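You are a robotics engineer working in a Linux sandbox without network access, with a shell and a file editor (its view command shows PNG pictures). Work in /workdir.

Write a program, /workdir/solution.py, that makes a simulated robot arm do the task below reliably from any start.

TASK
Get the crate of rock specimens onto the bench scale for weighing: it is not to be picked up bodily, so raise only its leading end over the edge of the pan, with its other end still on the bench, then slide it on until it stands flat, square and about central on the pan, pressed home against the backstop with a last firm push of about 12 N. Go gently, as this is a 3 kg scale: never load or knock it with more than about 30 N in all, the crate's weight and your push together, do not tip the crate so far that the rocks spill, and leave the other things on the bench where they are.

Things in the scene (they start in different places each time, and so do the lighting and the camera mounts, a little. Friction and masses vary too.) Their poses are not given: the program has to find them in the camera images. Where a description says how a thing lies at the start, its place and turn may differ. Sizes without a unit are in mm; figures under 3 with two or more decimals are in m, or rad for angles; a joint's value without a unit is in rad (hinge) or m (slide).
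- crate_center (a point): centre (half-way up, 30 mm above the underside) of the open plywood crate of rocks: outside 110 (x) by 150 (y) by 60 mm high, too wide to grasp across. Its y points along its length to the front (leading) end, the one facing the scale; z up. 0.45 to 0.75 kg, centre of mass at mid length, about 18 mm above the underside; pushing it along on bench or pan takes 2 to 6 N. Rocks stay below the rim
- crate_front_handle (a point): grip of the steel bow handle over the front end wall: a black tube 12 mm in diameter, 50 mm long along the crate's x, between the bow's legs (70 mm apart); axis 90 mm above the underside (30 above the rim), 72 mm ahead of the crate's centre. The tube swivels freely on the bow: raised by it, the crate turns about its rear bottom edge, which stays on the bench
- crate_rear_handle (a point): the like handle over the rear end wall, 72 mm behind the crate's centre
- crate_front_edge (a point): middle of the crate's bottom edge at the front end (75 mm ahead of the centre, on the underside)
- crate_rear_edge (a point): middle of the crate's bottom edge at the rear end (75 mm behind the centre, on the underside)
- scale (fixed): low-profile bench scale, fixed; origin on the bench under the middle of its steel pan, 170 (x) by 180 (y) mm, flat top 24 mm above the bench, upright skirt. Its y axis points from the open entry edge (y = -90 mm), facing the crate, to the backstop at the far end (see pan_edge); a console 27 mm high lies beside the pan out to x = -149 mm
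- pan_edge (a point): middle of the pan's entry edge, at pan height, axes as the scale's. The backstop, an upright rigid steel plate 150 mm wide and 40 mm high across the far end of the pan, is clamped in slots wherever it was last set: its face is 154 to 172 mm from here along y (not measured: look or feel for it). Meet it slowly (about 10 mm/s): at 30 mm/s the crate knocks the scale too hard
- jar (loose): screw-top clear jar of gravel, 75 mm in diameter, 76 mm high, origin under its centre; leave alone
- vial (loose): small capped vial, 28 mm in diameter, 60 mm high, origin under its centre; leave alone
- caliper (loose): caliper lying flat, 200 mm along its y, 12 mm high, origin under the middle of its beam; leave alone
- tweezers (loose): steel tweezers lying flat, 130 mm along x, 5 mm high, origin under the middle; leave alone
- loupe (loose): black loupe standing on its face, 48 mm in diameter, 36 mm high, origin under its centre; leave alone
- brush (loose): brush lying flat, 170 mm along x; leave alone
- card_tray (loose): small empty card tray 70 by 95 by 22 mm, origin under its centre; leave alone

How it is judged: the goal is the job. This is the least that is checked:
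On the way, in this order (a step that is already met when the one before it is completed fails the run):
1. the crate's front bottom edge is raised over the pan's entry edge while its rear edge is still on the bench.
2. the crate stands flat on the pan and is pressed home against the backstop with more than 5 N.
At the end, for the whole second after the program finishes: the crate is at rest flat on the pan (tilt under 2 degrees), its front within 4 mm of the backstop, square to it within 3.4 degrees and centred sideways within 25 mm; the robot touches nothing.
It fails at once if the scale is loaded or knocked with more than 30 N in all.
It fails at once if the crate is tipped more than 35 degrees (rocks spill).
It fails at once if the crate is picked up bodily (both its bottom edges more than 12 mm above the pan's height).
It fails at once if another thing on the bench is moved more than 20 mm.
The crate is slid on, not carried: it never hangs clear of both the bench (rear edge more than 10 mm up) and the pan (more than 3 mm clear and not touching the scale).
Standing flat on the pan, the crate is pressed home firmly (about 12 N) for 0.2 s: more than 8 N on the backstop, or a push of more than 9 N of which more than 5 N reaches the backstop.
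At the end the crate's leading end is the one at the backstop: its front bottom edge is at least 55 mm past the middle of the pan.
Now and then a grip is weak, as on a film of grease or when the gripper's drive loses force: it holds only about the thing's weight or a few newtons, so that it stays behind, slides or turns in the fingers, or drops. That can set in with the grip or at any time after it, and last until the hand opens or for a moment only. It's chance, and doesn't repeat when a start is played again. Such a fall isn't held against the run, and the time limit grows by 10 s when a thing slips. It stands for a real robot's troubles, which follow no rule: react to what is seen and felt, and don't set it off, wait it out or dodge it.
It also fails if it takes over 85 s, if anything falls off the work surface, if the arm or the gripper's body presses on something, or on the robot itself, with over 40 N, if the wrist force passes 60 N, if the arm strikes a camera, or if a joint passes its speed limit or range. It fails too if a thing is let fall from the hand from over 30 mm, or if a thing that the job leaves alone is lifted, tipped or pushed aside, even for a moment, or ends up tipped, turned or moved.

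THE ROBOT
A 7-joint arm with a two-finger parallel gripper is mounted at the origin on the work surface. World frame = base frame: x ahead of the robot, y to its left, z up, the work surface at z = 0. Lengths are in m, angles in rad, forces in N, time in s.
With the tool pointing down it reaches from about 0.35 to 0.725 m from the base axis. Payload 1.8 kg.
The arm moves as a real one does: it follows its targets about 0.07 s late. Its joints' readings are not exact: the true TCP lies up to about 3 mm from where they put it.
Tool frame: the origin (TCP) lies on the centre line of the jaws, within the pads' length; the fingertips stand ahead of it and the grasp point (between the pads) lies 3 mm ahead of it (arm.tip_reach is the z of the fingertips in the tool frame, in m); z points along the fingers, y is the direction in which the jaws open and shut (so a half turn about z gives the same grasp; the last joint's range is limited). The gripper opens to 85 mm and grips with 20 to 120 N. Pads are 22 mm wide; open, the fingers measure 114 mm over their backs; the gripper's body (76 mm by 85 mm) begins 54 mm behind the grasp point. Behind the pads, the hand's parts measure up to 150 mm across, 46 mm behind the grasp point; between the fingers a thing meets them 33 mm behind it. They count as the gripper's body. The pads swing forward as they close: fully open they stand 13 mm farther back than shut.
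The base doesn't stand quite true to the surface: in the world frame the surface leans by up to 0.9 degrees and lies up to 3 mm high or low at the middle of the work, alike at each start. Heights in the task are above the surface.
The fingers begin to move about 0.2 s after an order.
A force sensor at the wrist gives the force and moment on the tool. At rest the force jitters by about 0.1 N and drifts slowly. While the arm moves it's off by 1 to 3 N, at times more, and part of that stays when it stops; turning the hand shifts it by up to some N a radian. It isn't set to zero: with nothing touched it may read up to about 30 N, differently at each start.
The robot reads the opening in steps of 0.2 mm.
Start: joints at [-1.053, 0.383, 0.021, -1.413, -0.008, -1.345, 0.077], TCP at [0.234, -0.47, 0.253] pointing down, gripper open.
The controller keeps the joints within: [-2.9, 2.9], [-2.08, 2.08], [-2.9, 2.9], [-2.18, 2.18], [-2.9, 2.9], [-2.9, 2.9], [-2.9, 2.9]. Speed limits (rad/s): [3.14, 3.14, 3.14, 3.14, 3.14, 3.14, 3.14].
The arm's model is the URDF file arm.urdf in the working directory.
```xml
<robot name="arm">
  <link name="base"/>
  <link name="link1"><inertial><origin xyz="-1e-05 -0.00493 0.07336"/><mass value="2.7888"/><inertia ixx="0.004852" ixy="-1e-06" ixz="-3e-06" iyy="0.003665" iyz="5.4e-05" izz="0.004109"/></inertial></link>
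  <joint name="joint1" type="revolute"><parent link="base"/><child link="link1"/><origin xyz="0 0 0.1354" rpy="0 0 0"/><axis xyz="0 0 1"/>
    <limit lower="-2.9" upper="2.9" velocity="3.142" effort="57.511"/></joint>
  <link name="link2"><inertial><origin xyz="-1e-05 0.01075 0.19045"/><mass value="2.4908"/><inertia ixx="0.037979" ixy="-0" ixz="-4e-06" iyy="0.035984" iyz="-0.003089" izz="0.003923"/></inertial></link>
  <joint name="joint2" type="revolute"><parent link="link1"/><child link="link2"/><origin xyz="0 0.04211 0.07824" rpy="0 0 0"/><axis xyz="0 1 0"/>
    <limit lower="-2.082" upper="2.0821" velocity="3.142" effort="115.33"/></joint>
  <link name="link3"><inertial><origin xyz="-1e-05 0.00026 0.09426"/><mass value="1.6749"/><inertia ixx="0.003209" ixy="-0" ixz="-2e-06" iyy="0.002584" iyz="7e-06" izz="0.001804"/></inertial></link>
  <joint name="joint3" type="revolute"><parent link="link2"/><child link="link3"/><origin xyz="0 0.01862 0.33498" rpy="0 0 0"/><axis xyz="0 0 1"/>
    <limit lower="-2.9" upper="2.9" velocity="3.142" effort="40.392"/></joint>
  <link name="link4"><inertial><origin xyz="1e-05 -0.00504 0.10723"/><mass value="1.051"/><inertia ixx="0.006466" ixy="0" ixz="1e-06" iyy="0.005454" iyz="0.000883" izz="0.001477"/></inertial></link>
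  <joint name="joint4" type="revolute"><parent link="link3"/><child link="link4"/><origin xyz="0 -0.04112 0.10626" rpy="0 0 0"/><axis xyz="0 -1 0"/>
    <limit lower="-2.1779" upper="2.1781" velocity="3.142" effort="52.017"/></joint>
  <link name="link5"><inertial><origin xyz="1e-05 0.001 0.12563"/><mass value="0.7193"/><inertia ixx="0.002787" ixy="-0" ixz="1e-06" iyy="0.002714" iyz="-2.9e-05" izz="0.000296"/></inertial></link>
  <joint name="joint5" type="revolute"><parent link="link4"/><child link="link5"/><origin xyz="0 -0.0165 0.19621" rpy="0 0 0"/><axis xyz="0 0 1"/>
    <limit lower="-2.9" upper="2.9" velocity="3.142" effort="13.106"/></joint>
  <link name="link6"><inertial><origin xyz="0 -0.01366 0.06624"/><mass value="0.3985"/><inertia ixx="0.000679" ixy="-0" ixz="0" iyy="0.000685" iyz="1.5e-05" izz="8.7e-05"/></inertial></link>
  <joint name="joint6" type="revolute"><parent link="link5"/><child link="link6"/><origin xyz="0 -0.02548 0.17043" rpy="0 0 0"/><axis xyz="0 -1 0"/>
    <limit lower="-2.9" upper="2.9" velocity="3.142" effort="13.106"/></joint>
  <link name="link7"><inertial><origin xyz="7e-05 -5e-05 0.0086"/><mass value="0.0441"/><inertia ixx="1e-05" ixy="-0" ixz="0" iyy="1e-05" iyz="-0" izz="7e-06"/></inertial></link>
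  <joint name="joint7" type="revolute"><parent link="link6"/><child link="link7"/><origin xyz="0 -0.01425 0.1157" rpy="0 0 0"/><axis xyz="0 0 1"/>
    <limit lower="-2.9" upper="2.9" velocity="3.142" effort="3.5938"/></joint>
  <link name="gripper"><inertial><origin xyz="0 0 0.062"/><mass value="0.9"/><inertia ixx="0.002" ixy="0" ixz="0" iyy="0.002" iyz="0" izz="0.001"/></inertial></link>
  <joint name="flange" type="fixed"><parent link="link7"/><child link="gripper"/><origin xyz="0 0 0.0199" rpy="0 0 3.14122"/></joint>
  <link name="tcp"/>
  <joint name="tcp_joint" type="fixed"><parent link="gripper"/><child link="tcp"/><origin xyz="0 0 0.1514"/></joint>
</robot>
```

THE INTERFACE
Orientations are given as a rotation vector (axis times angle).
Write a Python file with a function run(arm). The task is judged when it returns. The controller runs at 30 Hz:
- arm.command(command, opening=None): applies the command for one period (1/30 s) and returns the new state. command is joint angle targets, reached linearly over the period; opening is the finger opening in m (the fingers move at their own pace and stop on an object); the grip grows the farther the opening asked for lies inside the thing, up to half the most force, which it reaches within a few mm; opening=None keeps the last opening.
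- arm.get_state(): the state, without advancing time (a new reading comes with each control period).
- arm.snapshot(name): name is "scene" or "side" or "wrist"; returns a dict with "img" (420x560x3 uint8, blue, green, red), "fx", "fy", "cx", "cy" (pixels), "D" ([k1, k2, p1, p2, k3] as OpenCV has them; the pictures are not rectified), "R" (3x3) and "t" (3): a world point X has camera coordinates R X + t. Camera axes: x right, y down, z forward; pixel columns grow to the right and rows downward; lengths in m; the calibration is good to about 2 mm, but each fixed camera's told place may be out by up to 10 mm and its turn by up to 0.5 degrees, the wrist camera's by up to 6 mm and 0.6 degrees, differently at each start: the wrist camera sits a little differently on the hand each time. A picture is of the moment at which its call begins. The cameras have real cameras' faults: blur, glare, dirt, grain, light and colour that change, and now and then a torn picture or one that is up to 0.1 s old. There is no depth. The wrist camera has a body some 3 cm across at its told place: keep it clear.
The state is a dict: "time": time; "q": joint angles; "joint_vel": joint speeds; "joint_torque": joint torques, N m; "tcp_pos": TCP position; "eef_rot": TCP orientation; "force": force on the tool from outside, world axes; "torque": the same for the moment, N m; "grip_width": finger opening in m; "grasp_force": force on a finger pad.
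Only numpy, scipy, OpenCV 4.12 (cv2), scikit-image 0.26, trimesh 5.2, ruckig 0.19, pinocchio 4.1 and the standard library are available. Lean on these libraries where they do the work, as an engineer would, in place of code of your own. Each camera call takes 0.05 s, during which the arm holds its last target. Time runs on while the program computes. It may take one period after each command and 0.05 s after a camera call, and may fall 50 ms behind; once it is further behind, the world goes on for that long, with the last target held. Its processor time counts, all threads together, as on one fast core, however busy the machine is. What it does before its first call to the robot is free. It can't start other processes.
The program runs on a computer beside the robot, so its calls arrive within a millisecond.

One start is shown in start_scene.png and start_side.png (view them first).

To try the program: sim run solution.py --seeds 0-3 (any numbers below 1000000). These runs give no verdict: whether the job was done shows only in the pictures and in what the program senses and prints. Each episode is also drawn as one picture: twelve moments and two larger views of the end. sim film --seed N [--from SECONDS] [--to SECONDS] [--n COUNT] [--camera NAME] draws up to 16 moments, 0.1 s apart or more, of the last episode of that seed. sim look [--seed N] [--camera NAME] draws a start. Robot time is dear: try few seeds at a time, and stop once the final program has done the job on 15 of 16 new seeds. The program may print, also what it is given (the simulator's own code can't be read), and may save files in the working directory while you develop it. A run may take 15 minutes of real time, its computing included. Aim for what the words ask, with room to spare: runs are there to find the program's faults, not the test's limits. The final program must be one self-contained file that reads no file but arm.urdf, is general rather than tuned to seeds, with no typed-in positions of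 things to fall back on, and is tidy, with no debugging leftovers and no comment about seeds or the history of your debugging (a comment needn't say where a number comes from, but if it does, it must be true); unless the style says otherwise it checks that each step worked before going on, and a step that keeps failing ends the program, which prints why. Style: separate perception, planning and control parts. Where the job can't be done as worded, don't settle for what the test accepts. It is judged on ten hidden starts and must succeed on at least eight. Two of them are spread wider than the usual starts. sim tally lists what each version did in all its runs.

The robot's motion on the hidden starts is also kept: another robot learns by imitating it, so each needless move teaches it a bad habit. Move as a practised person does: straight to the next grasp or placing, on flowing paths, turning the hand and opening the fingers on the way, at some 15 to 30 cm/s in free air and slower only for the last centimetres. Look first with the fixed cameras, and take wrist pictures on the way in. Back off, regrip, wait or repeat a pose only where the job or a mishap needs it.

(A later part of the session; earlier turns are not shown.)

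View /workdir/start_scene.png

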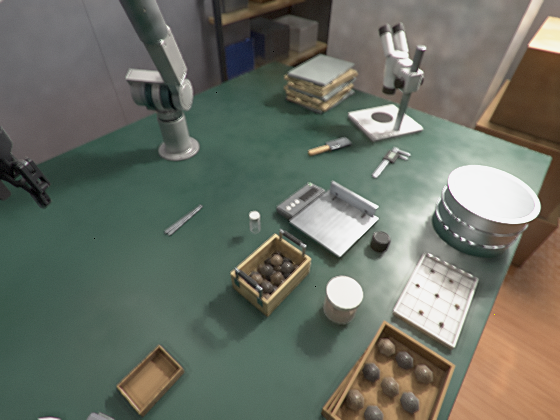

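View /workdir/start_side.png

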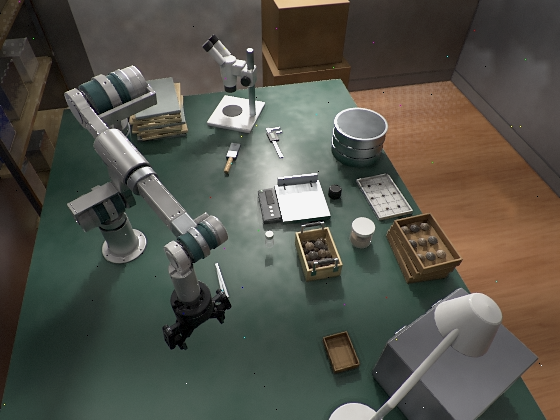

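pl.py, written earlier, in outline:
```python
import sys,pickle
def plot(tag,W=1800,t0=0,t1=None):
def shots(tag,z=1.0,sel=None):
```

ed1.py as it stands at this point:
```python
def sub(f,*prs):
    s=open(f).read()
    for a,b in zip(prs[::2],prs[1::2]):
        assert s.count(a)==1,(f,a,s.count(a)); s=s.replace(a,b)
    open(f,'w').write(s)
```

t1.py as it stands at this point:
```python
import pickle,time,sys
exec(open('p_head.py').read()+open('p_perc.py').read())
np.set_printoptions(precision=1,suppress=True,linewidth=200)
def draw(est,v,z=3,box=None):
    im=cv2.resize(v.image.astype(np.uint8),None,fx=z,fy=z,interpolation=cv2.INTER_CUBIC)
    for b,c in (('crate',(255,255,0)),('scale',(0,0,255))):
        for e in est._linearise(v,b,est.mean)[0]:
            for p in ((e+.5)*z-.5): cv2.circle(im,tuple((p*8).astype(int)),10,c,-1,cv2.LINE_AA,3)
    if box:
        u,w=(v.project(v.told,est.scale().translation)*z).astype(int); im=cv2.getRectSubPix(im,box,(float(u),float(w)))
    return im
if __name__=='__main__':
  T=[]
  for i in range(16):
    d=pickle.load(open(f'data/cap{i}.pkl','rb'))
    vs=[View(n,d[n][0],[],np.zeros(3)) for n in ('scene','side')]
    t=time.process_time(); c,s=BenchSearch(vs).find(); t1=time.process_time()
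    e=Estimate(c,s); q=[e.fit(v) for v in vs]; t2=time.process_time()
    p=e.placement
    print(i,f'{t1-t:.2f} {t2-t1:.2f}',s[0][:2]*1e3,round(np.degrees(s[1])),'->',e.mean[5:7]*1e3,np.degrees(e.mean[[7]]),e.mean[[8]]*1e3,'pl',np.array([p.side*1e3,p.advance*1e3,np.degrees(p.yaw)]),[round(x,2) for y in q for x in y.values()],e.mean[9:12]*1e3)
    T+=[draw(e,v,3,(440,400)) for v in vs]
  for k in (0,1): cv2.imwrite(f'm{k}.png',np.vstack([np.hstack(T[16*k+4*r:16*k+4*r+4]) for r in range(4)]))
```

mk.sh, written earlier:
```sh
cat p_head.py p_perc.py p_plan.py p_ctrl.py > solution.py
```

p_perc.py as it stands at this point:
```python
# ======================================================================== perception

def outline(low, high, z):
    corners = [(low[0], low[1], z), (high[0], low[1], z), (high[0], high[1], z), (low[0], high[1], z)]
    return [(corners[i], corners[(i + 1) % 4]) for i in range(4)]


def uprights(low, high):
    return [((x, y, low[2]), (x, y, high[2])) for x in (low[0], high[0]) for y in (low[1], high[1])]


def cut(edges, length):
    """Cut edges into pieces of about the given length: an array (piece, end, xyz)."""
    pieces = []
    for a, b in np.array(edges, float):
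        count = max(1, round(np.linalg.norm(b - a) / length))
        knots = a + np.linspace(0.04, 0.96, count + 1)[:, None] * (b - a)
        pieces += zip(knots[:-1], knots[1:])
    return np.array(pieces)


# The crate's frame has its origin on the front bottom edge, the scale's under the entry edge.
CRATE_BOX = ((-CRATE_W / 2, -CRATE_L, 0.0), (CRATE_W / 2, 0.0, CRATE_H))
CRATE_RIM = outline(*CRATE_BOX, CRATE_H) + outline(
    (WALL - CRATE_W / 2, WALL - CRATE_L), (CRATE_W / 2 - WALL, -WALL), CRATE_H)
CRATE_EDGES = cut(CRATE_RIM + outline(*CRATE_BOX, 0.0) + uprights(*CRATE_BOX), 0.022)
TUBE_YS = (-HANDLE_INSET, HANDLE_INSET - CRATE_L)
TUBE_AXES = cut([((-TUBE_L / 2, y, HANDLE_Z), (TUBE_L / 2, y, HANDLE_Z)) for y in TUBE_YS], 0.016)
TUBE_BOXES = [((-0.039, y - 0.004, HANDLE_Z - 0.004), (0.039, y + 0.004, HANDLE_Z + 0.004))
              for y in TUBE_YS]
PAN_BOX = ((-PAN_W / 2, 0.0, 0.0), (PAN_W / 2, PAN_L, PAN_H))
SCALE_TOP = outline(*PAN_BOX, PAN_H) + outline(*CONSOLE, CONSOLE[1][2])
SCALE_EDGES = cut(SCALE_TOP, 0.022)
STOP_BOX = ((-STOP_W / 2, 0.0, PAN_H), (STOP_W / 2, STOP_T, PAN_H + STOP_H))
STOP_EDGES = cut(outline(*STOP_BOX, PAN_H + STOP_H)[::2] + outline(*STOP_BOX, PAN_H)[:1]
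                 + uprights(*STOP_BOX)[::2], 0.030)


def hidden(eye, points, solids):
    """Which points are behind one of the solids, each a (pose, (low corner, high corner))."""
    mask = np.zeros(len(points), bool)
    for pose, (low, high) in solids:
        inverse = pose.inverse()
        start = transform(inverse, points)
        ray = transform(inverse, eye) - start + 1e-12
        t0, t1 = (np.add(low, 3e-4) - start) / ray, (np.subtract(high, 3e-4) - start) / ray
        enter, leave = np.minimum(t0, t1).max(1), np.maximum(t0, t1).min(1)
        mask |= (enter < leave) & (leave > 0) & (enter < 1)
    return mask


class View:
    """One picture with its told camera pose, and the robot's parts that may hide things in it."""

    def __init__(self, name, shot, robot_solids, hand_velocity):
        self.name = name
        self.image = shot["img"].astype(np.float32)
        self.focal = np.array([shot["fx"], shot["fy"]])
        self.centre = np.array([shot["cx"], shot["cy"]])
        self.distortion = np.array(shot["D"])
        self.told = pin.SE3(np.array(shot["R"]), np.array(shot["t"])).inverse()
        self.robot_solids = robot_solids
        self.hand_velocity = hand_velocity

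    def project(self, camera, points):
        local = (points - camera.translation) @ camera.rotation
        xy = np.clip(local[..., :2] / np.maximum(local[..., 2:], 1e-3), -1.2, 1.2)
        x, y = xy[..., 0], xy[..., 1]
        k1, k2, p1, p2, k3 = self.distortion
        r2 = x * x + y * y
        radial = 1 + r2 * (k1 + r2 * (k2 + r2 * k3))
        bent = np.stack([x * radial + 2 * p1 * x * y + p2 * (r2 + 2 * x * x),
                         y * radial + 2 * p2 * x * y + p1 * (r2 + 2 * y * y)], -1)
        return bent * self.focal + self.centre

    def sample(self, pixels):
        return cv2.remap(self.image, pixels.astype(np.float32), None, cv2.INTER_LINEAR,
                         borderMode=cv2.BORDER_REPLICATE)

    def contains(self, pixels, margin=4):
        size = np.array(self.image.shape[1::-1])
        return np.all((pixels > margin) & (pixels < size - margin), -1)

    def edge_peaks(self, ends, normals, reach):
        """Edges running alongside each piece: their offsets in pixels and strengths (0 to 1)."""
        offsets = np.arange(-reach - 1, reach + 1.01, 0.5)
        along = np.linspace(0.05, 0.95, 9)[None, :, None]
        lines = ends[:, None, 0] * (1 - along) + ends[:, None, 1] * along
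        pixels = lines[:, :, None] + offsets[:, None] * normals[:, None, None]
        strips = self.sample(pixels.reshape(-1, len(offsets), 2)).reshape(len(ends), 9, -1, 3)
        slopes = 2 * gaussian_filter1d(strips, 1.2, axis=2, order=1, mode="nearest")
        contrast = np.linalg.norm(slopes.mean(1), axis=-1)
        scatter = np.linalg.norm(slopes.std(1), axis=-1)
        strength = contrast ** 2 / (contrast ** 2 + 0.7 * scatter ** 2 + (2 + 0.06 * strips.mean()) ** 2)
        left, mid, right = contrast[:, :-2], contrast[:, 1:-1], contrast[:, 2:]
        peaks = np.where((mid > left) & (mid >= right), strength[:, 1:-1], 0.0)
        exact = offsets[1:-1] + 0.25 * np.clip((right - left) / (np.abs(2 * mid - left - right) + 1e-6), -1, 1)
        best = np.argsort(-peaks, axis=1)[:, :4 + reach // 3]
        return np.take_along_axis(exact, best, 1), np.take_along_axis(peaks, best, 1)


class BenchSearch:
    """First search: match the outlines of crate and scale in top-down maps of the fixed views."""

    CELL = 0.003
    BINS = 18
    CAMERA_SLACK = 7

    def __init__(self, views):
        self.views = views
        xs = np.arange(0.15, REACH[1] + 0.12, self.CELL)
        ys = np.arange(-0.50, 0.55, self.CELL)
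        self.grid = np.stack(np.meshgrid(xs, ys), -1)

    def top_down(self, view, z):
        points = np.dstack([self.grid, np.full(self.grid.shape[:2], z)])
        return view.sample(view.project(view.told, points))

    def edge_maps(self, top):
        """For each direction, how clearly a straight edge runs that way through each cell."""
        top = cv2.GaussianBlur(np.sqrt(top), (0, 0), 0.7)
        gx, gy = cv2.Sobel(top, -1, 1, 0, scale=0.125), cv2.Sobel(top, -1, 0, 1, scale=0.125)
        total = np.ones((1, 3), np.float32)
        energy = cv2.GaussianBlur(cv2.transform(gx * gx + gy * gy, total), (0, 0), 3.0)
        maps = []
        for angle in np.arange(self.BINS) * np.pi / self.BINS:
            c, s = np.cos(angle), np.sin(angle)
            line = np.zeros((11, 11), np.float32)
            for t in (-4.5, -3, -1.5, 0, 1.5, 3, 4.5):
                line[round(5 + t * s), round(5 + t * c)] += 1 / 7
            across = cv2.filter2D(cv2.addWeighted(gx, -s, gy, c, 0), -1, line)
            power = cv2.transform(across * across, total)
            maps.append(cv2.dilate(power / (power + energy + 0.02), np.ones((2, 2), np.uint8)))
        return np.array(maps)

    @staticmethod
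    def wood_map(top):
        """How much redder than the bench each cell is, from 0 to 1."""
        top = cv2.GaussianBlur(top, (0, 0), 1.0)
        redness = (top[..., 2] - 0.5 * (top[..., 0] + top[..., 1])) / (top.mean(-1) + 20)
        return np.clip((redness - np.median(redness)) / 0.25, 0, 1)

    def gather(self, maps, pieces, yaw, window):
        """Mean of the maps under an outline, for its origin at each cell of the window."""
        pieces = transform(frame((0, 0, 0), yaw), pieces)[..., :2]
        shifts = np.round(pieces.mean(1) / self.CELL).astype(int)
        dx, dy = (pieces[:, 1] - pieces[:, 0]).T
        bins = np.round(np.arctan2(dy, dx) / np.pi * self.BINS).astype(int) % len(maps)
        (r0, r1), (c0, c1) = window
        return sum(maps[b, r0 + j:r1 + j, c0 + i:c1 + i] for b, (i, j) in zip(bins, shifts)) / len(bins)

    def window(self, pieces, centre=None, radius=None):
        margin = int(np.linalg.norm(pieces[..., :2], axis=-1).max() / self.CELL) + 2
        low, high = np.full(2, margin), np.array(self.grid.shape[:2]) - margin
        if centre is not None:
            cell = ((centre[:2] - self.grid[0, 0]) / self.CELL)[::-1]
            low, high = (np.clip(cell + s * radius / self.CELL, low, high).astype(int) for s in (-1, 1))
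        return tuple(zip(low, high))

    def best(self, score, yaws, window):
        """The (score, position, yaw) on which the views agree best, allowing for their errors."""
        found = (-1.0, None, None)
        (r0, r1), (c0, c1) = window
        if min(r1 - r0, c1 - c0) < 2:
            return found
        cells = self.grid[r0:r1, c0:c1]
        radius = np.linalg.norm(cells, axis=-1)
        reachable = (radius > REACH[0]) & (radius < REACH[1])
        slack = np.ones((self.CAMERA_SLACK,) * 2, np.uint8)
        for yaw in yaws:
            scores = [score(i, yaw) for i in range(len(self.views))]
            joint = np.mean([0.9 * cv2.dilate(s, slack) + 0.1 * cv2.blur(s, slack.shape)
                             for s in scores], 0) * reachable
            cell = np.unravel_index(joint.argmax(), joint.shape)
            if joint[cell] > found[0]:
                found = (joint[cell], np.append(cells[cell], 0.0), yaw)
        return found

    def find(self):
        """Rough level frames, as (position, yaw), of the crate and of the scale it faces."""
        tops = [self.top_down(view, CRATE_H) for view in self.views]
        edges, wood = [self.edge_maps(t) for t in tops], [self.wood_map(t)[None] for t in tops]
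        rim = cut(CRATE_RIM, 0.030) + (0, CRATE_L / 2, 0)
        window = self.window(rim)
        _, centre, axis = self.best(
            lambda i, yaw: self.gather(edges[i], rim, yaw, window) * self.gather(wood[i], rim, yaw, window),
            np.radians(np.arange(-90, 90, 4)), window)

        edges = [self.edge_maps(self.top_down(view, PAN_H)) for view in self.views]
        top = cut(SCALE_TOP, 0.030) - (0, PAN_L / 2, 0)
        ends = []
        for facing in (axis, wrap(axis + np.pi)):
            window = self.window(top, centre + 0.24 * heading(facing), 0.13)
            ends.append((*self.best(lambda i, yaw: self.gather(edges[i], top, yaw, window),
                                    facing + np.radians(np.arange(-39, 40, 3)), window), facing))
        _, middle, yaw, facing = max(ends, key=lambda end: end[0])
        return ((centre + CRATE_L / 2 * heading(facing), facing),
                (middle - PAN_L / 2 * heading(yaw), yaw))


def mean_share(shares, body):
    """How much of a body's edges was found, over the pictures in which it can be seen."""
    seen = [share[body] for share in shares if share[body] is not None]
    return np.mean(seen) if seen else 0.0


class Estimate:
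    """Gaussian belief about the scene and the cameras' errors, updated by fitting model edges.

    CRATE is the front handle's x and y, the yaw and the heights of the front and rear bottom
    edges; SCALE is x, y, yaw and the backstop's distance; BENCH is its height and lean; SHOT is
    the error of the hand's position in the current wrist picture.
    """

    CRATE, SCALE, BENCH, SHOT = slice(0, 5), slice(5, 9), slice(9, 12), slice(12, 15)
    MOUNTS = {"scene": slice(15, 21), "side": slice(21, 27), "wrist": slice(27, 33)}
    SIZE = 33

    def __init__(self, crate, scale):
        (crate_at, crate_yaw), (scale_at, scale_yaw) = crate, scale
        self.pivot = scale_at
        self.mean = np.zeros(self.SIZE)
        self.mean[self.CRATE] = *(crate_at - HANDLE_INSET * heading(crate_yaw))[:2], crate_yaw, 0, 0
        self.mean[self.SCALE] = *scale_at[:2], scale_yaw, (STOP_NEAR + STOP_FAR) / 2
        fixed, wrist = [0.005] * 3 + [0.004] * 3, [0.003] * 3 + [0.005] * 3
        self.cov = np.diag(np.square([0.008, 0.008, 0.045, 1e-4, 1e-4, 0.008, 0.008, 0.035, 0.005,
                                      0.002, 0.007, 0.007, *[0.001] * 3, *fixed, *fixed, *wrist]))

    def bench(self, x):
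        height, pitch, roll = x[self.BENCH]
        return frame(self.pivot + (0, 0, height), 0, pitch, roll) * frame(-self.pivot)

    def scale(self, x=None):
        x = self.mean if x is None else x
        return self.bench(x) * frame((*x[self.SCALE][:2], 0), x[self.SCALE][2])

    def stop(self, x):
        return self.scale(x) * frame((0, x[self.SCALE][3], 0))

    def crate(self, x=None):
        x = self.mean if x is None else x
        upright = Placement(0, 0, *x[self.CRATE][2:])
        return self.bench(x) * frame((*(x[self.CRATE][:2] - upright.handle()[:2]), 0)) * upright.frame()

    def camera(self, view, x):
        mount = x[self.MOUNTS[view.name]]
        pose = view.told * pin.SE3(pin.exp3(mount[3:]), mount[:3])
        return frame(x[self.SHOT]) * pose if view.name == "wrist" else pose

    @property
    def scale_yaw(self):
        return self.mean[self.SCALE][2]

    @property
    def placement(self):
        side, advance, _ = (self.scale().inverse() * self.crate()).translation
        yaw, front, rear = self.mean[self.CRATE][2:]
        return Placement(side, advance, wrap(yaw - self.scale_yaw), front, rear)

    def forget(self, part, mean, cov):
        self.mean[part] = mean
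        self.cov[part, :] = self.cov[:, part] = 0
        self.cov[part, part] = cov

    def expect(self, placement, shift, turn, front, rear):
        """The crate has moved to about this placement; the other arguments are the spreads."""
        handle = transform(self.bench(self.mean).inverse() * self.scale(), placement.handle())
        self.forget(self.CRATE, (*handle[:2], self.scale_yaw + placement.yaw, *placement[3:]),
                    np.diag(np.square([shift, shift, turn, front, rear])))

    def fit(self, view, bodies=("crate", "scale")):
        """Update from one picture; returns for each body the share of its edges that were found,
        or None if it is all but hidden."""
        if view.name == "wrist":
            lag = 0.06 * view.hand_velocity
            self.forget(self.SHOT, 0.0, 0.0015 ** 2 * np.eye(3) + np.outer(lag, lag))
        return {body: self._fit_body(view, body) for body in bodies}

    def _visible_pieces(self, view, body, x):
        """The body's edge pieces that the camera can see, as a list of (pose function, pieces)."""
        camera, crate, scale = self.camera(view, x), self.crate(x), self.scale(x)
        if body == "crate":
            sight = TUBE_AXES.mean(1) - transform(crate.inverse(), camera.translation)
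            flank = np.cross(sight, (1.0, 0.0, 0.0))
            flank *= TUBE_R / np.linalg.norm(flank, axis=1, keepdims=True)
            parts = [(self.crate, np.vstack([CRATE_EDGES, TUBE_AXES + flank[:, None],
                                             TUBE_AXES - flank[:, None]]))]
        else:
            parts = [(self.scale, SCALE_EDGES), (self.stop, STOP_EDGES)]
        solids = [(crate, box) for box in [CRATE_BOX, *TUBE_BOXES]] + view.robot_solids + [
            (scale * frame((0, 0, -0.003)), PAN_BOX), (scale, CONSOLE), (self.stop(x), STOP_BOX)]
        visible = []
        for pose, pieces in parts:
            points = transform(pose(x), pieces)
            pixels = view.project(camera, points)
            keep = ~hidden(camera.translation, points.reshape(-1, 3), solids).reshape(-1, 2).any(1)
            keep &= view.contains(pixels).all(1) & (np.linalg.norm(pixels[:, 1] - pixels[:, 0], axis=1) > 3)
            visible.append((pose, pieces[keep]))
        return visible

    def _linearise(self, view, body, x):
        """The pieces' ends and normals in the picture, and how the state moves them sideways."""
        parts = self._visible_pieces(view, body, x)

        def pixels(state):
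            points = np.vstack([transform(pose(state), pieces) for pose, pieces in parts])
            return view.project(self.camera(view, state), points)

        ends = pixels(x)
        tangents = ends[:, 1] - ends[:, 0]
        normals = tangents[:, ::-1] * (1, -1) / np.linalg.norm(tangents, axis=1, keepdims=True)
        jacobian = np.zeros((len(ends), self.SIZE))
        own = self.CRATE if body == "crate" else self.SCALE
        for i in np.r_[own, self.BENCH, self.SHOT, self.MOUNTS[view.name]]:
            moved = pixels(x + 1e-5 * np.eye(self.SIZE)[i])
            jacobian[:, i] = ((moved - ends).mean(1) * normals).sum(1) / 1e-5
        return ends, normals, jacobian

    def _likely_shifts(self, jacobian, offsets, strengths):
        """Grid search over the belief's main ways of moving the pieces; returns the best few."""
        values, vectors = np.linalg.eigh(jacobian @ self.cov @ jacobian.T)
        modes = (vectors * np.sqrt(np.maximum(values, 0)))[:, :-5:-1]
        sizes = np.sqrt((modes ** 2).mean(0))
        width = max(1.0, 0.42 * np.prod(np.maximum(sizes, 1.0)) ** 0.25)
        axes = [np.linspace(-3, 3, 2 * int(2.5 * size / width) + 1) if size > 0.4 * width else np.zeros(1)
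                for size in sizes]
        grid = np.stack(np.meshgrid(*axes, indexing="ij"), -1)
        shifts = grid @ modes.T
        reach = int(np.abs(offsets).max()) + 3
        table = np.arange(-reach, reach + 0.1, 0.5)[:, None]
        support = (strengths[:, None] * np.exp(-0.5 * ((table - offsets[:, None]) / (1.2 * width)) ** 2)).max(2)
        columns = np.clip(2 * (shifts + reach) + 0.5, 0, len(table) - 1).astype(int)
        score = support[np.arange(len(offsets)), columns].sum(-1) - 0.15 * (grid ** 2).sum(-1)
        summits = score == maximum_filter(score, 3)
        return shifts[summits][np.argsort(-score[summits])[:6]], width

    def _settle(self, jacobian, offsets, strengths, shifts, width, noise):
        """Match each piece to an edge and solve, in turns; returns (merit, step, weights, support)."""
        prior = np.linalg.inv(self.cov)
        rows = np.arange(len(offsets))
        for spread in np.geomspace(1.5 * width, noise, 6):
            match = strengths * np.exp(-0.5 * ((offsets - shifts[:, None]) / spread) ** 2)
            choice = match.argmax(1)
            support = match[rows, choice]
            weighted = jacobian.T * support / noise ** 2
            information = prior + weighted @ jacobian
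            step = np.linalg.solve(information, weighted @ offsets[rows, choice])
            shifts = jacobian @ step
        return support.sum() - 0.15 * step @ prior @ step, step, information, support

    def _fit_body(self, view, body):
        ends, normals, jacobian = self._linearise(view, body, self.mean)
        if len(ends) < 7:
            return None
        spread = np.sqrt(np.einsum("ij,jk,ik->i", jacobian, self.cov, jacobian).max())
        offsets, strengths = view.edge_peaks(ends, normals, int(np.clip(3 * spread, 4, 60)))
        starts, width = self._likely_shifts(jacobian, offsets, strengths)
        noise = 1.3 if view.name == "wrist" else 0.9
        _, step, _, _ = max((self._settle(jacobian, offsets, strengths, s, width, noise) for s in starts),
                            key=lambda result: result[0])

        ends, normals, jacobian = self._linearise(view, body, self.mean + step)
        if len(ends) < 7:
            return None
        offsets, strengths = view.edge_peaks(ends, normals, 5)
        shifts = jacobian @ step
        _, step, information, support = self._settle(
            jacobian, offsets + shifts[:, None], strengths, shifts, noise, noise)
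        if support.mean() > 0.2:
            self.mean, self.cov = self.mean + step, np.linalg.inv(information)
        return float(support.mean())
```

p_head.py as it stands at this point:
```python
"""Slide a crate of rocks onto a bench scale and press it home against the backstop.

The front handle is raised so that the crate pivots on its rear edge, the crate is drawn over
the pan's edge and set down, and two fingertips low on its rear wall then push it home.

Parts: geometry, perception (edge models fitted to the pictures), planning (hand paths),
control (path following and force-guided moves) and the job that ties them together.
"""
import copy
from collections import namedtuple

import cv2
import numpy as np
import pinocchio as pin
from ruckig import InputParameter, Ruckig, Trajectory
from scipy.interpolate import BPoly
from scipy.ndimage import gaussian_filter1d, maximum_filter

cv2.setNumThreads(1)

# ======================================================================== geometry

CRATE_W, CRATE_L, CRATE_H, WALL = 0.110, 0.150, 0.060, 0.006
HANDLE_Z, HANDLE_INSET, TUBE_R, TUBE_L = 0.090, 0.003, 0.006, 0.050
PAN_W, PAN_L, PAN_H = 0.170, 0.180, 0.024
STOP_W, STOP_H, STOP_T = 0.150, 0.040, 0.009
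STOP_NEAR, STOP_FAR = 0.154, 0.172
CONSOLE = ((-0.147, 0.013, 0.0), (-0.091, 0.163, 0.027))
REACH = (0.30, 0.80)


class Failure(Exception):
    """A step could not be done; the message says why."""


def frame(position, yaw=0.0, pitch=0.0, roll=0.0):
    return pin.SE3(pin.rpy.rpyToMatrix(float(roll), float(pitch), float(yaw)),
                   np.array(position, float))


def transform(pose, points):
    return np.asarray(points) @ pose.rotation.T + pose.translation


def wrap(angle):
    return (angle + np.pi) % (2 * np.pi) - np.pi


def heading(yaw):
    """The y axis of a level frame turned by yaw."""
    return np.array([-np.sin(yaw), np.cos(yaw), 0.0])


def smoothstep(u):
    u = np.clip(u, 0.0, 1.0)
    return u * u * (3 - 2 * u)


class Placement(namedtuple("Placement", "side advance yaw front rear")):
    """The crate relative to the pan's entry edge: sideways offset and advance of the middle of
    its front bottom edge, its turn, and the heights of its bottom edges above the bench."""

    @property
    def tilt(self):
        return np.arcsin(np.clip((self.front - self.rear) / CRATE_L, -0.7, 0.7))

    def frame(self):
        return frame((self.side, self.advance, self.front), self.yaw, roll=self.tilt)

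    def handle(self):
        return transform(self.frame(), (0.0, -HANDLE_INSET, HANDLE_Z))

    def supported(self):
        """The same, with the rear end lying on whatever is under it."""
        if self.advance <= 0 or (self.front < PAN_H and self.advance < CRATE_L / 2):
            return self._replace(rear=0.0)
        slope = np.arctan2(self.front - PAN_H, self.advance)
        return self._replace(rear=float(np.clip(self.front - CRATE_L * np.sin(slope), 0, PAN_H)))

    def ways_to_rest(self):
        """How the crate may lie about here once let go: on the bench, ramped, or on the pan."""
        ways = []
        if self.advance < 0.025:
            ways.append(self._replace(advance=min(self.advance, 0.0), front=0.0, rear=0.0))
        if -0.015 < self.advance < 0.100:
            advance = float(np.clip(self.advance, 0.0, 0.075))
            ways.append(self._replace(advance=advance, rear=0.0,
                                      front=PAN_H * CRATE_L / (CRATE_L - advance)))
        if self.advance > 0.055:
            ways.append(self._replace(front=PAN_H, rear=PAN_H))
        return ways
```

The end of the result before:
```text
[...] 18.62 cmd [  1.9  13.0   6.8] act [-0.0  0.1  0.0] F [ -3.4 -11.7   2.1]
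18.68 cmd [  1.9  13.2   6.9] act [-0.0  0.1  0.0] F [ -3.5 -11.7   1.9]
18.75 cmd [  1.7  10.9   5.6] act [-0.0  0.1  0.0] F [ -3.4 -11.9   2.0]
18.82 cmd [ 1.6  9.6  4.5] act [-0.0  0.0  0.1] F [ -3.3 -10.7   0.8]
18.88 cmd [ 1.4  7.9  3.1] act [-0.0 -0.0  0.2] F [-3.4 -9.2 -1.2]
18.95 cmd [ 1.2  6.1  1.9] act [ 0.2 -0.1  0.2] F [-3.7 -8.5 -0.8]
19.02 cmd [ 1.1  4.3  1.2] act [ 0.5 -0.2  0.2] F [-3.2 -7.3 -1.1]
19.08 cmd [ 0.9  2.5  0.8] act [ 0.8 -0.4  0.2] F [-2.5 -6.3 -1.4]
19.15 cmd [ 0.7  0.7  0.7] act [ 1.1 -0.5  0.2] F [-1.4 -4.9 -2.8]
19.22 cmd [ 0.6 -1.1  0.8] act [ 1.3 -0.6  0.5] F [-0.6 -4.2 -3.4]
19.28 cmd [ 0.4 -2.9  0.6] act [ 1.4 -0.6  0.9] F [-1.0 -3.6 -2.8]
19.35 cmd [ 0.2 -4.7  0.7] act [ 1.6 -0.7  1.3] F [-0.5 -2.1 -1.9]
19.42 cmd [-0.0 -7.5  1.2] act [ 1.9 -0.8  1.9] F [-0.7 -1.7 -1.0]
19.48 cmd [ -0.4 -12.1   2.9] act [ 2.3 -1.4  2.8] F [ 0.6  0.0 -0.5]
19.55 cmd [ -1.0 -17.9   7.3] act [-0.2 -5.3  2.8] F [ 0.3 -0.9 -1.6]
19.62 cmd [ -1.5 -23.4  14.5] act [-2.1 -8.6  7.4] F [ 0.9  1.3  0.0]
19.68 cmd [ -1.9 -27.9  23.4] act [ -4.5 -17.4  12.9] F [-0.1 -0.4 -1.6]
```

```bash
cd /workdir; cat > rp.py <<'E'
from pl import *
np.set_printoptions(precision=1,suppress=True,linewidth=200)
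def load(tag,k):
    log,ev,sh=pickle.load(open(f'data/run_{tag}.pkl','rb')); t,d,b,m,p=sh[k]
    v=View.__new__(View); v.__dict__=dict(d,image=d['image'].astype(np.float32)); e=Estimate.__new__(Estimate); e.mean,e.cov=b[0].copy(),b[1].copy(); e.pivot=p
    return v,e
if __name__=='__main__':
    v,e=load('ca25',2); print(v.hand_velocity*1e3)
    o=Estimate._settle
    def s(self,*a):
        r=o(self,*a); print('  ',len(r[3]),'w %.1f'%a[4],'merit %.1f sup %.1f'%(r[0],r[3].sum()),r[1][[0,1,5,6,12,13,14,27,28,29]]*1e3); return r
    Estimate._settle=s
    print(e.fit(v))
    cv2.imwrite('w.png',shots('ca25',2.5)[2])
E
python3 rp.py
```

View /workdir/w.png

```text
[ 39.1  -1.4 -52.4]
   47 w 1.1 merit 34.4 sup 35.2 [-2.5 -4.1 -2.3 -4.3 -0.   0.9  1.  -3.4 -1.2 -2.2]
   47 w 1.1 merit 34.8 sup 35.1 [-2.3  0.  -2.3 -0.1  0.2  0.   0.7 -0.1 -1.2 -2. ]
   47 w 1.1 merit 30.2 sup 30.5 [-2.3 -1.5 -2.2 -1.7  0.2  0.4  0.7 -1.4 -1.2 -1.9]
   47 w 1.1 merit 30.3 sup 31.0 [ 1.7 -0.   1.8  0.1  2.2 -0.1 -4.4  0.1  0.2  4.4]
   47 w 1.1 merit 30.5 sup 30.9 [-2.3  2.6 -2.3  2.5  0.2 -0.4  0.7  1.8 -1.2 -2. ]
   47 w 1.1 merit 29.6 sup 30.4 [-0.9  0.4 -1.   0.7  3.7 -0.3 -5.7  0.8 -1.7  3.5]
   47 w 1.3 merit 34.1 sup 34.3 [-2.4  0.  -2.3 -0.1  0.2  0.   0.8 -0.1 -1.2 -2.1]
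   34 w 1.0 merit 22.5 sup 23.8 [-0.5 -0.1  0.2 -0.9 -0.5 -0.2  1.   1.  -0.1 -1.1]
   34 w 1.0 merit 6.6 sup 7.8 [ 0.3  0.1 -0.3 -0.3  0.5  0.2 -1.  -0.7 -0.   1. ]
   34 w 1.3 merit 22.5 sup 23.9 [-0.5 -0.1  0.2 -0.8 -0.5 -0.2  1.   1.  -0.1 -1.1]
{'crate': 0.7301354295158043, 'scale': 0.70153788645953}
```

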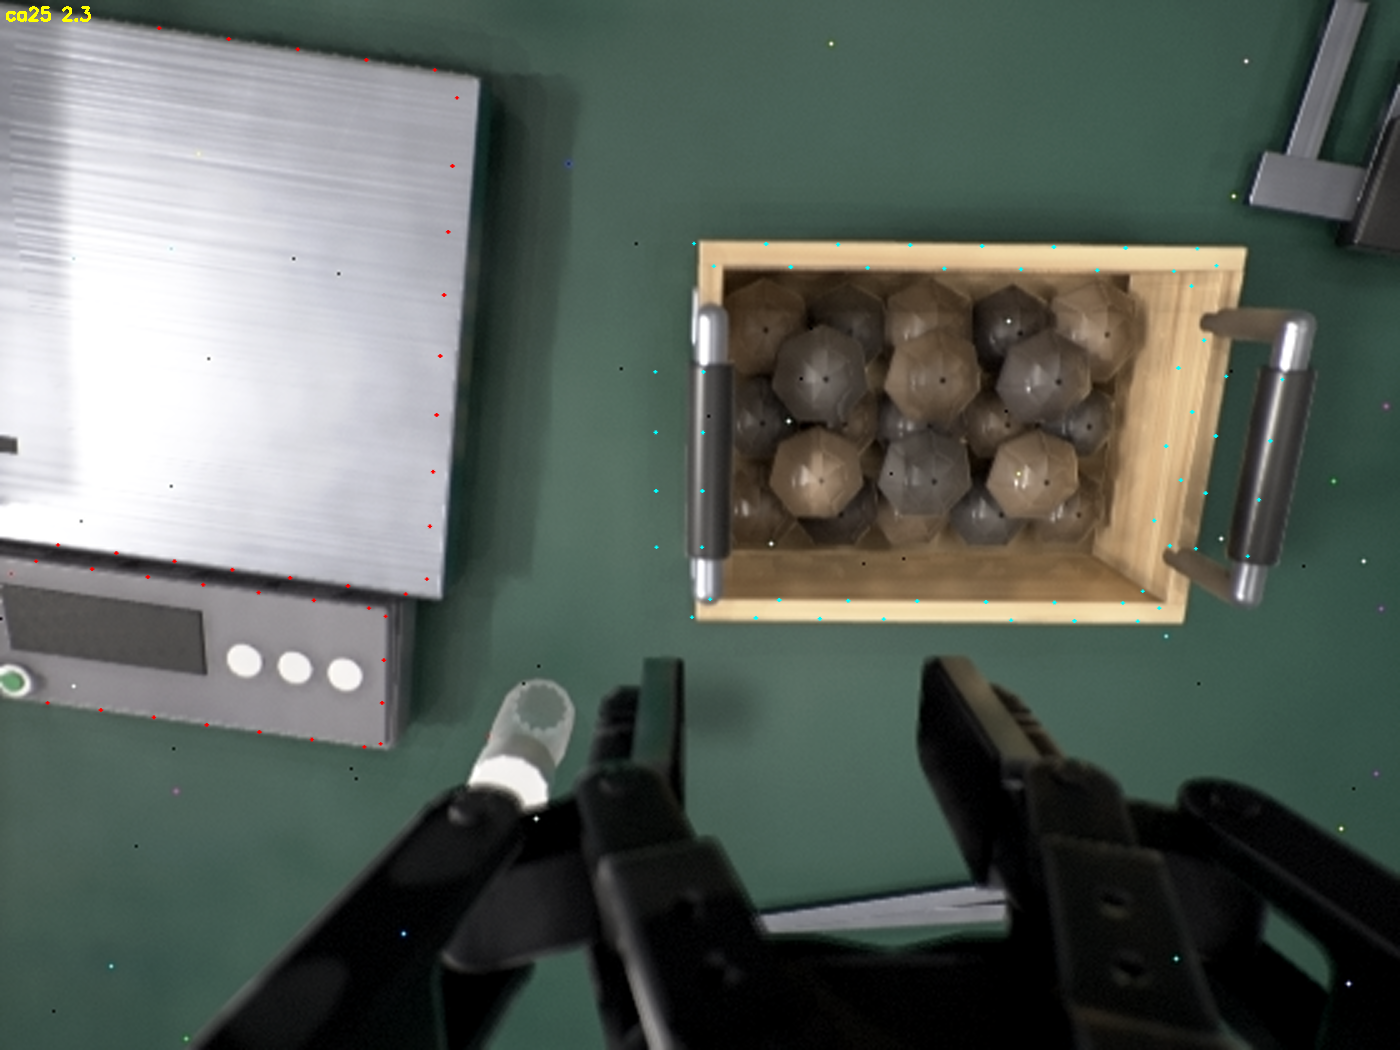

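```bash
cd /workdir; cat > bm.py <<'E'
from rp import *
import glob,time
rng=np.random.default_rng(0); tot={}; 
for f in sorted(glob.glob('data/run_*.pkl')):
    tag=f[9:13]; sh=pickle.load(open(f,'rb'))[2]; row=[]
    for k,s in enumerate(sh):
        if s[1]['name']!='wrist' and k>1: continue
        v,e0=load(tag,k); R=[]; S=[]
        bodies=('crate',) if 5<s[0]<6.5 else ('scale','crate') if v.name=='wrist' else ('crate','scale')
        for n in range(10):
            e=copy.deepcopy(e0); e.mean=s[3]+.7*rng.multivariate_normal(np.zeros(33),e0.cov); t=time.process_time(); q=e.fit(v,bodies); dt=time.process_time()-t
            c=e.camera(v,e.mean); P=np.array([transform(e.crate(),(0,-.003,.09)),transform(e.crate(),(0,-.15,.03)),transform(e.scale(),(.03,0,.024))])
            R.append(v.project(c,P)*np.linalg.norm(P-c.translation,axis=1)[:,None]/v.focal[0]*1e3); S.append([x or 0 for x in q.values()])
        R=np.array(R); err=np.linalg.norm(R-np.median(R,0),axis=2); err=err[:,:2 if len(bodies)==1 else 3].max(1)
        row.append('%d(%.2f)'%((err>3).sum(),np.min(np.median(S,0)))); tot.setdefault(min(len(row),7),[]).append((err>3).mean())
    print(tag,*row,round(dt,3))
print({k:round(np.mean(x),2) for k,x in tot.items()})
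E
export OMP_NUM_THREADS=1; python3 bm.py
cat > e.py <<'E'
from ed1 import sub
sub('p_perc.py','''        left, mid, right = contrast''','''        strength *= (contrast / (contrast.max(1, keepdims=True) + 1e-6)) ** 0.35
        left, mid, right = contrast''')
E
python3 e.py; sh mk.sh; python3 bm.py; python3 rp.py
```

```text
20eb 5(0.66) 4(0.77) 2(0.68) 0(0.91) 5(0.81) 0(0.81) 0(0.70) 0.016
64bd 1(0.74) 1(0.82) 1(0.73) 0(0.82) 0(0.80) 2(0.70) 2(0.77) 0.015
6c8a 0(0.72) 5(0.59) 3(0.77) 1(0.86) 1(0.85) 3(0.67) 2(0.70) 0.016
76f5 3(0.72) 3(0.77) 0(0.81) 0(0.92) 0(0.85) 5(0.70) 2(0.00) 3(0.67) 0.015
77d9 1(0.71) 3(0.78) 0(0.81) 0(0.94) 0(0.88) 0(0.67) 1(0.72) 0.015
9419 3(0.72) 1(0.76) 1(0.82) 0(0.91) 0(0.88) 2(0.73) 0(0.72) 0.015
9dfc 1(0.74) 3(0.73) 0(0.73) 0(0.82) 0(0.86) 0(0.65) 3(0.44) 0.014
a3e6 6(0.57) 0(0.82) 0(0.83) 1(0.89) 2(0.83) 4(0.75) 0(0.65) 0.015
c323 0(0.65) 1(0.82) 0(0.84) 0(0.93) 0(0.81) 0(0.67) 0(0.61) 0.014
ca25 0(0.75) 4(0.67) 1(0.77) 0(0.88) 0(0.87) 1(0.72) 0(0.69) 0.016
f896 3(0.67) 2(0.77) 2(0.78) 0(0.88) 1(0.85) 0(0.77) 0(0.77) 0.015
{1: np.float64(0.21), 2: np.float64(0.25), 3: np.float64(0.09), 4: np.float64(0.02), 5: np.float64(0.08), 6: np.float64(0.15), 7: np.float64(0.11)}
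20eb 5(0.61) 4(0.70) 2(0.67) 0(0.90) 3(0.81) 0(0.73) 0(0.69) 0.017
64bd 1(0.70) 1(0.76) 0(0.73) 0(0.81) 0(0.79) 1(0.69) 1(0.79) 0.017
6c8a 0(0.68) 4(0.56) 3(0.75) 1(0.86) 0(0.85) 3(0.67) 0(0.70) 0.016
76f5 3(0.67) 4(0.69) 0(0.78) 0(0.92) 0(0.85) 3(0.71) 2(0.00) 2(0.68) 0.018
77d9 1(0.67) 5(0.71) 0(0.80) 0(0.93) 0(0.87) 1(0.66) 1(0.68) 0.017
9419 2(0.67) 3(0.69) 0(0.80) 0(0.90) 0(0.88) 1(0.71) 0(0.71) 0.015
9dfc 1(0.68) 3(0.67) 0(0.73) 0(0.81) 0(0.86) 0(0.63) 3(0.43) 0.014
a3e6 7(0.54) 0(0.77) 0(0.80) 0(0.89) 0(0.83) 7(0.71) 0(0.65) 0.015
c323 1(0.62) 2(0.79) 0(0.82) 0(0.93) 0(0.79) 0(0.65) 0(0.61) 0.016
ca25 1(0.71) 5(0.62) 0(0.76) 0(0.88) 0(0.87) 3(0.71) 0(0.69) 0.017
f896 3(0.62) 3(0.69) 1(0.76) 0(0.87) 0(0.85) 0(0.76) 0(0.76) 0.016
{1: np.float64(0.23), 2: np.float64(0.31), 3: np.float64(0.05), 4: np.float64(0.01), 5: np.float64(0.03), 6: np.float64(0.17), 7: np.float64(0.08)}
[ 39.1  -1.4 -52.4]
   47 w 1.1 merit 31.5 sup 31.7 [-2.3  0.  -2.2 -0.1  0.2  0.   0.7 -0.1 -1.2 -2. ]
   47 w 1.1 merit 30.0 sup 30.9 [-2.5 -4.3 -2.3 -4.7 -0.1  1.   1.2 -3.7 -1.2 -2.3]
   47 w 1.1 merit 27.5 sup 28.2 [ 1.7 -0.1  1.8  0.   2.2 -0.1 -4.5  0.   0.2  4.5]
   47 w 1.1 merit 26.4 sup 26.7 [-2.3 -1.4 -2.2 -1.6  0.2  0.3  0.7 -1.3 -1.2 -1.9]
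   47 w 1.1 merit 27.8 sup 29.0 [-2.3 -5.9 -2.3 -5.9  0.1  1.1  0.8 -4.4 -1.3 -2. ]
   47 w 1.1 merit 26.2 sup 27.1 [-0.9  0.5 -1.   0.7  3.7 -0.3 -5.7  0.8 -1.7  3.5]
   47 w 1.3 merit 33.3 sup 33.6 [-2.4  0.  -2.3 -0.   0.2  0.   0.8 -0.1 -1.2 -2.1]
   34 w 1.0 merit 22.5 sup 23.8 [-0.5 -0.2  0.2 -0.9 -0.5 -0.2  1.   1.  -0.1 -1.1]
   34 w 1.0 merit 5.2 sup 5.5 [ 0.1  0.1 -0.2 -0.   0.2  0.1 -0.4 -0.3  0.   0.4]
   34 w 1.0 merit 21.7 sup 22.9 [-0.5 -0.1  0.2 -0.8 -0.5 -0.2  1.   1.  -0.1 -1.1]
   34 w 1.3 merit 22.5 sup 23.8 [-0.5 -0.1  0.2 -0.8 -0.5 -0.2  1.   1.  -0.1 -1.1]
{'crate': 0.7141571173721328, 'scale': 0.7007934702582569}
```

```bash
cd /workdir; cat > dbg.py <<'E'
from rp import *
v,e=load('ca25',2)
ends,n,J=e._linearise(v,'crate',e.mean); off,st=v.edge_peaks(ends,n,30)
z=2.5; im=cv2.resize(v.image.astype(np.uint8),None,fx=z,fy=z,interpolation=cv2.INTER_CUBIC)
for body in ('crate','scale'):
  ends,n,J=e._linearise(v,body,e.mean); off,st=v.edge_peaks(ends,n,30)
  for en,nn,o,s in zip(ends,n,off,st):
    for oo,ss in zip(o,s):
        if ss>.15:
            p=((en+oo*nn+.5)*z).astype(int); cv2.line(im,p[0],p[1],(int(255*(1-ss)),0,int(255*ss)) if ss<.6 else (0,255,255) if ss>.8 else (0,0,255),1)
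cv2.imwrite('w.png',im[:800])
E
python3 dbg.py
```

View /workdir/w.png

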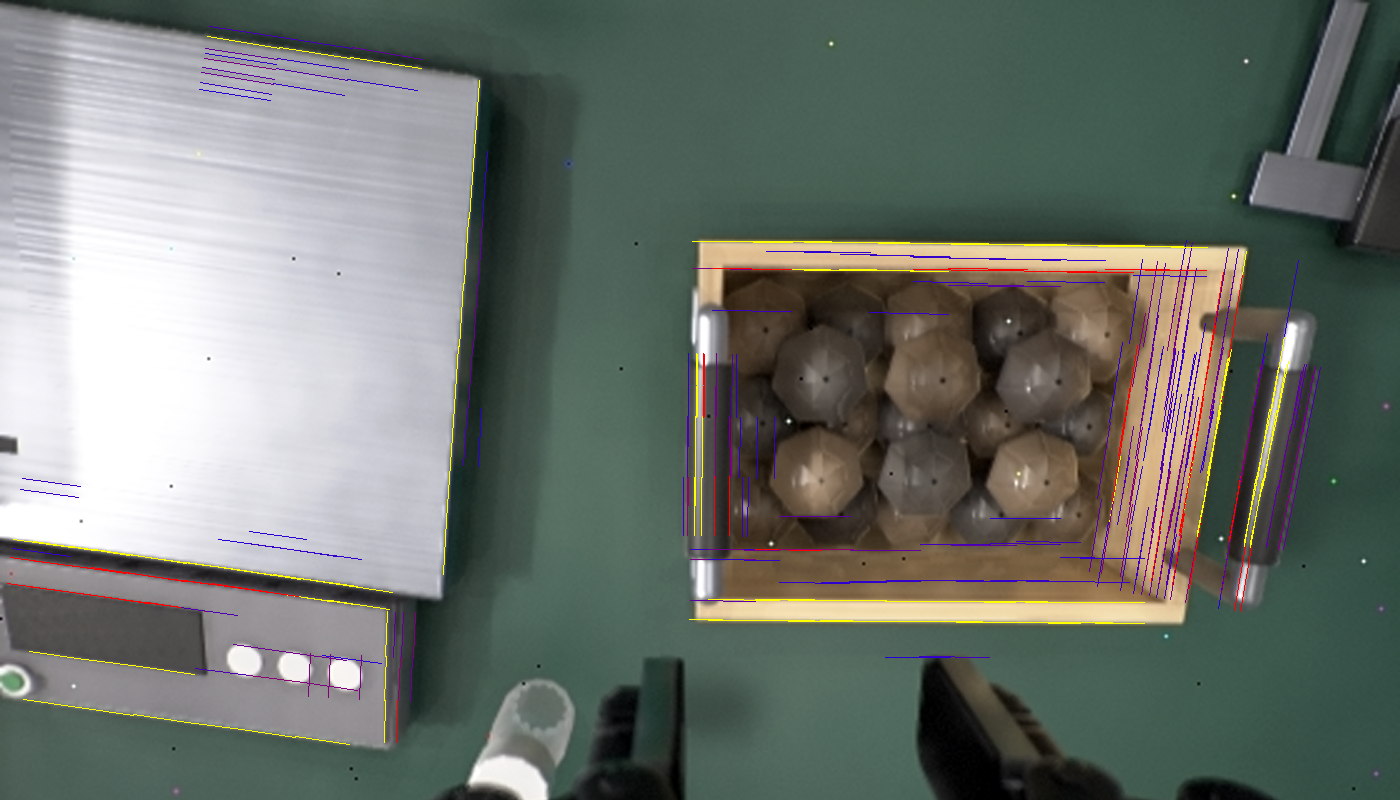

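```bash
cd /workdir; cat > e.py <<'E'
from ed1 import sub
def between(f,a,b,new):
    s=open(f).read(); i=s.index(a); j=s.index(b,i); open(f,'w').write(s[:i]+new+s[j:])
between('p_perc.py','TUBE_YS =','PAN_BOX =','''HANDLE_BOXES = [((-0.039, y - TUBE_R, HANDLE_Z - TUBE_R), (0.039, y + TUBE_R, HANDLE_Z + TUBE_R))
                for y in (-HANDLE_INSET, HANDLE_INSET - CRATE_L)]
''')
between('p_perc.py','        if body == "crate":\n            sight','        solids =','''        parts = ([(self.crate, CRATE_EDGES)] if body == "crate"
                 else [(self.scale, SCALE_EDGES), (self.stop, STOP_EDGES)])
''')
sub('p_perc.py','*TUBE_BOXES','*HANDLE_BOXES',
'+ uprights(*CRATE_BOX), 0.022)','+ uprights(*CRATE_BOX), 0.017)',
'SCALE_EDGES = cut(SCALE_TOP, 0.022)','SCALE_EDGES = cut(outline(*PAN_BOX, PAN_H) + outline(*CONSOLE, CONSOLE[1][2])[2:], 0.020)',
'''+ uprights(*STOP_BOX)[::2], 0.030)
''','''+ uprights(*STOP_BOX)[::2], 0.030)

# Rows mix blue, green and red: the crate's edges stand out by colour, the scale's by brightness.
COLOUR_MIX = {"crate": np.array([[0.3, 0.3, 0.3], [-1.5, 0.0, 1.5], [0.0, -1.5, 1.5]], np.float32),
              "scale": np.eye(3, dtype=np.float32)}
''',
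'def edge_peaks(self, ends, normals, reach):','def edge_peaks(self, ends, normals, reach, mix):',
'gaussian_filter1d(strips, 1.2','gaussian_filter1d(strips @ mix.T, 1.2',
'4, 60)))','4, 60)), COLOUR_MIX[body])','normals, 5)','normals, 5, COLOUR_MIX[body])',
'bodies=("crate", "scale")','bodies=("scale", "crate")')
sub('p_head.py','HANDLE_Z, HANDLE_INSET, TUBE_R, TUBE_L = 0.090, 0.003, 0.006, 0.050','HANDLE_Z, HANDLE_INSET, TUBE_R = 0.090, 0.003, 0.006')
E
export OMP_NUM_THREADS=1; python3 e.py; sh mk.sh; python3 bm.py; python3 rp.py; sed -i "s/('scale','crate') if v.name=='wrist' else ('crate','scale')/('scale','crate')/" bm.py; python3 bm.py | tail -1; python3 t1.py
```

```text
20eb 5(0.67) 3(0.78) 0(0.76) 0(0.85) 4(0.79) 0(0.74) 0(0.74) 0.012
64bd 1(0.72) 1(0.81) 0(0.77) 0(0.72) 0(0.74) 1(0.67) 1(0.69) 0.014
6c8a 0(0.72) 3(0.53) 0(0.79) 0(0.83) 0(0.80) 3(0.57) 0(0.80) 0.014
76f5 3(0.74) 3(0.74) 0(0.74) 0(0.88) 1(0.80) 3(0.67) 0(0.78) 0(0.79) 0.015
77d9 2(0.69) 4(0.77) 0(0.80) 0(0.90) 0(0.81) 1(0.61) 2(0.73) 0.015
9419 2(0.75) 2(0.75) 1(0.78) 0(0.87) 1(0.81) 0(0.69) 0(0.79) 0.014
9dfc 1(0.69) 2(0.79) 0(0.73) 0(0.73) 0(0.78) 0(0.54) 3(0.37) 0.012
a3e6 2(0.55) 0(0.81) 0(0.74) 0(0.83) 0(0.79) 3(0.68) 0(0.62) 0.014
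c323 2(0.63) 1(0.84) 2(0.78) 0(0.88) 0(0.77) 0(0.66) 0(0.58) 0.014
ca25 0(0.78) 4(0.69) 0(0.79) 0(0.84) 0(0.82) 2(0.65) 0(0.81) 0.014
f896 2(0.71) 3(0.77) 4(0.76) 0(0.85) 0(0.80) 0(0.72) 0(0.83) 0.013
{1: np.float64(0.18), 2: np.float64(0.24), 3: np.float64(0.06), 4: np.float64(0.0), 5: np.float64(0.05), 6: np.float64(0.12), 7: np.float64(0.05)}
[ 39.1  -1.4 -52.4]
   25 w 1.0 merit 23.2 sup 23.9 [-2.8 -3.3 -2.9 -3.5 -0.5  0.6  2.1 -2.4 -1.3 -3.3]
   25 w 1.0 merit 15.7 sup 16.1 [-2.5  0.1 -2.6  0.3 -0.7 -0.   2.2  0.2 -1.  -3.2]
   25 w 1.0 merit 14.5 sup 15.6 [-2.  -5.6 -2.1 -6.2  0.2  1.1  0.6 -4.2 -1.2 -1.7]
   25 w 1.0 merit 14.9 sup 15.8 [-2.6 -4.6 -2.6 -5.1  2.4  0.8 -2.8 -3.5 -2.2  0.5]
   25 w 1.0 merit 15.7 sup 16.1 [-2.5  0.1 -2.6  0.3 -0.7 -0.   2.2  0.2 -1.  -3.2]
   25 w 1.0 merit 10.5 sup 11.9 [ 3.5 -3.6  3.7 -3.9 -4.4  0.8  5.8 -2.7  3.1 -1.9]
   28 w 1.3 merit 26.3 sup 27.1 [-3.  -3.3 -3.  -3.5 -0.6  0.6  2.2 -2.4 -1.3 -3.4]
   42 w 1.0 merit 32.7 sup 33.0 [ 0.2 -0.4  0.   0.4  0.3 -0.  -0.6  0.   0.   0.6]
   43 w 1.3 merit 33.7 sup 34.0 [ 0.1 -0.4  0.1  0.4  0.3 -0.  -0.6  0.1  0.   0.6]
{'scale': 0.9669374670194566, 'crate': 0.7906286968999588}
{1: np.float64(0.17), 2: np.float64(0.24), 3: np.float64(0.06), 4: np.float64(0.0), 5: np.float64(0.05), 6: np.float64(0.12), 7: np.float64(0.05)}
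0 0.21 0.04 [602.1 -27.9] 9 -> [600.1 -26.1] [8.6] [169.8] pl [ -8.  -64.3  -2.3] [0.72, 0.69, 0.75, 0.83] [-0.4 -3.  -4.8]
1 0.19 0.04 [573.8 -48.3] -11 -> [577.3 -48.3] [-9.8] [157.5] pl [ 12.2 -43.6   5.6] [0.7, 0.64, 0.82, 0.79] [ 0.5  3.7 -4.2]
2 0.21 0.04 [608.5  -7.1] -8 -> [606.7  -1.7] [-8.1] [162.3] pl [ 18.7 -52.5  -9.9] [0.82, 0.73, 0.83, 0.8] [-0.3 -0.7 -5.8]
3 0.21 0.04 [567.  55.] 0 -> [568.3  61.8] [1.3] [158.6] pl [-14.2 -63.9  -7.6] [0.78, 0.74, 0.81, 0.74] [-1.3 -1.3 -7.4]
4 0.20 0.04 [512.5  -1.1] -8 -> [512.6  -1. ] [-8.1] [161.1] pl [ 15.9 -68.9  -7.5] [0.77, 0.67, 0.84, 0.78] [ 0.3  2.  -7.6]
5 0.20 0.04 [520.2 -16.7] -5 -> [520.7 -17.5] [-4.3] [165.6] pl [-13.9 -67.5 -10. ] [0.65, 0.62, 0.83, 0.84] [ 0.5  1.  -5.6]
6 0.20 0.04 [457.3  85.1] -3 -> [459.8  84. ] [-2.4] [166.9] pl [ 34.6 -52.9  -4.2] [0.55, 0.67, 0.81, 0.83] [0.2 2.9 0.9]
7 0.20 0.04 [562.  121.7] -7 -> [563.7 120.4] [-5.5] [171.7] pl [-22.3 -44.3   7.5] [0.71, 0.67, 0.78, 0.79] [-0.2  4.  -3.9]
8 0.19 0.04 [624.5  28.9] 8 -> [624.1  21.1] [5.4] [156.2] pl [  0.  -44.6   9.3] [0.77, 0.68, 0.8, 0.79] [-0.1 -1.4 -4.7]
9 0.19 0.04 [562.8  82.3] 5 -> [560.2  86.3] [5.3] [162.3] pl [ 25.1 -63.   -2.5] [0.77, 0.71, 0.77, 0.76] [-0.8  1.6 -6.5]
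10 0.18 0.04 [559.  -88.3] -7 -> [558.5 -87.1] [-7.] [168.] pl [ -9.8 -80.2   7.9] [0.88, 0.77, 0.84, 0.68] [ 0.1  0.2 -6. ]
11 0.19 0.04 [501.8 101.7] -11 -> [500.4 100.3] [-9.2] [168.3] pl [-12.1 -42.7  -8.2] [0.81, 0.72, 0.48, 0.73] [ 0.1  2.9 -5.7]
12 0.20 0.04 [578.5  55.9] -8 -> [579.6  61.5] [-6.3] [156.4] pl [  2.  -74.2  -8.6] [0.72, 0.74, 0.81, 0.86] [ -0.8   0.7 -12.1]
13 0.20 0.04 [496.2  52.3] -5 -> [496.6  55.5] [-5.] [166.3] pl [-11.2 -43.3 -11.1] [0.76, 0.73, 0.85, 0.79] [ 0.1  1.3 -9.1]
14 0.19 0.04 [521.   73.7] 7 -> [522.2  74.4] [7.1] [168.2] pl [  2.4 -59.9   4.7] [0.67, 0.69, 0.8, 0.78] [-0.2 -1.9 -4.6]
15 0.18 0.04 [528.8 -87.3] -11 -> [530.2 -84.8] [-9.4] [168.4] pl [  8.9 -77.8  -3.3] [0.83, 0.78, 0.82, 0.88] [-0.5  0.2 -7.5]
```

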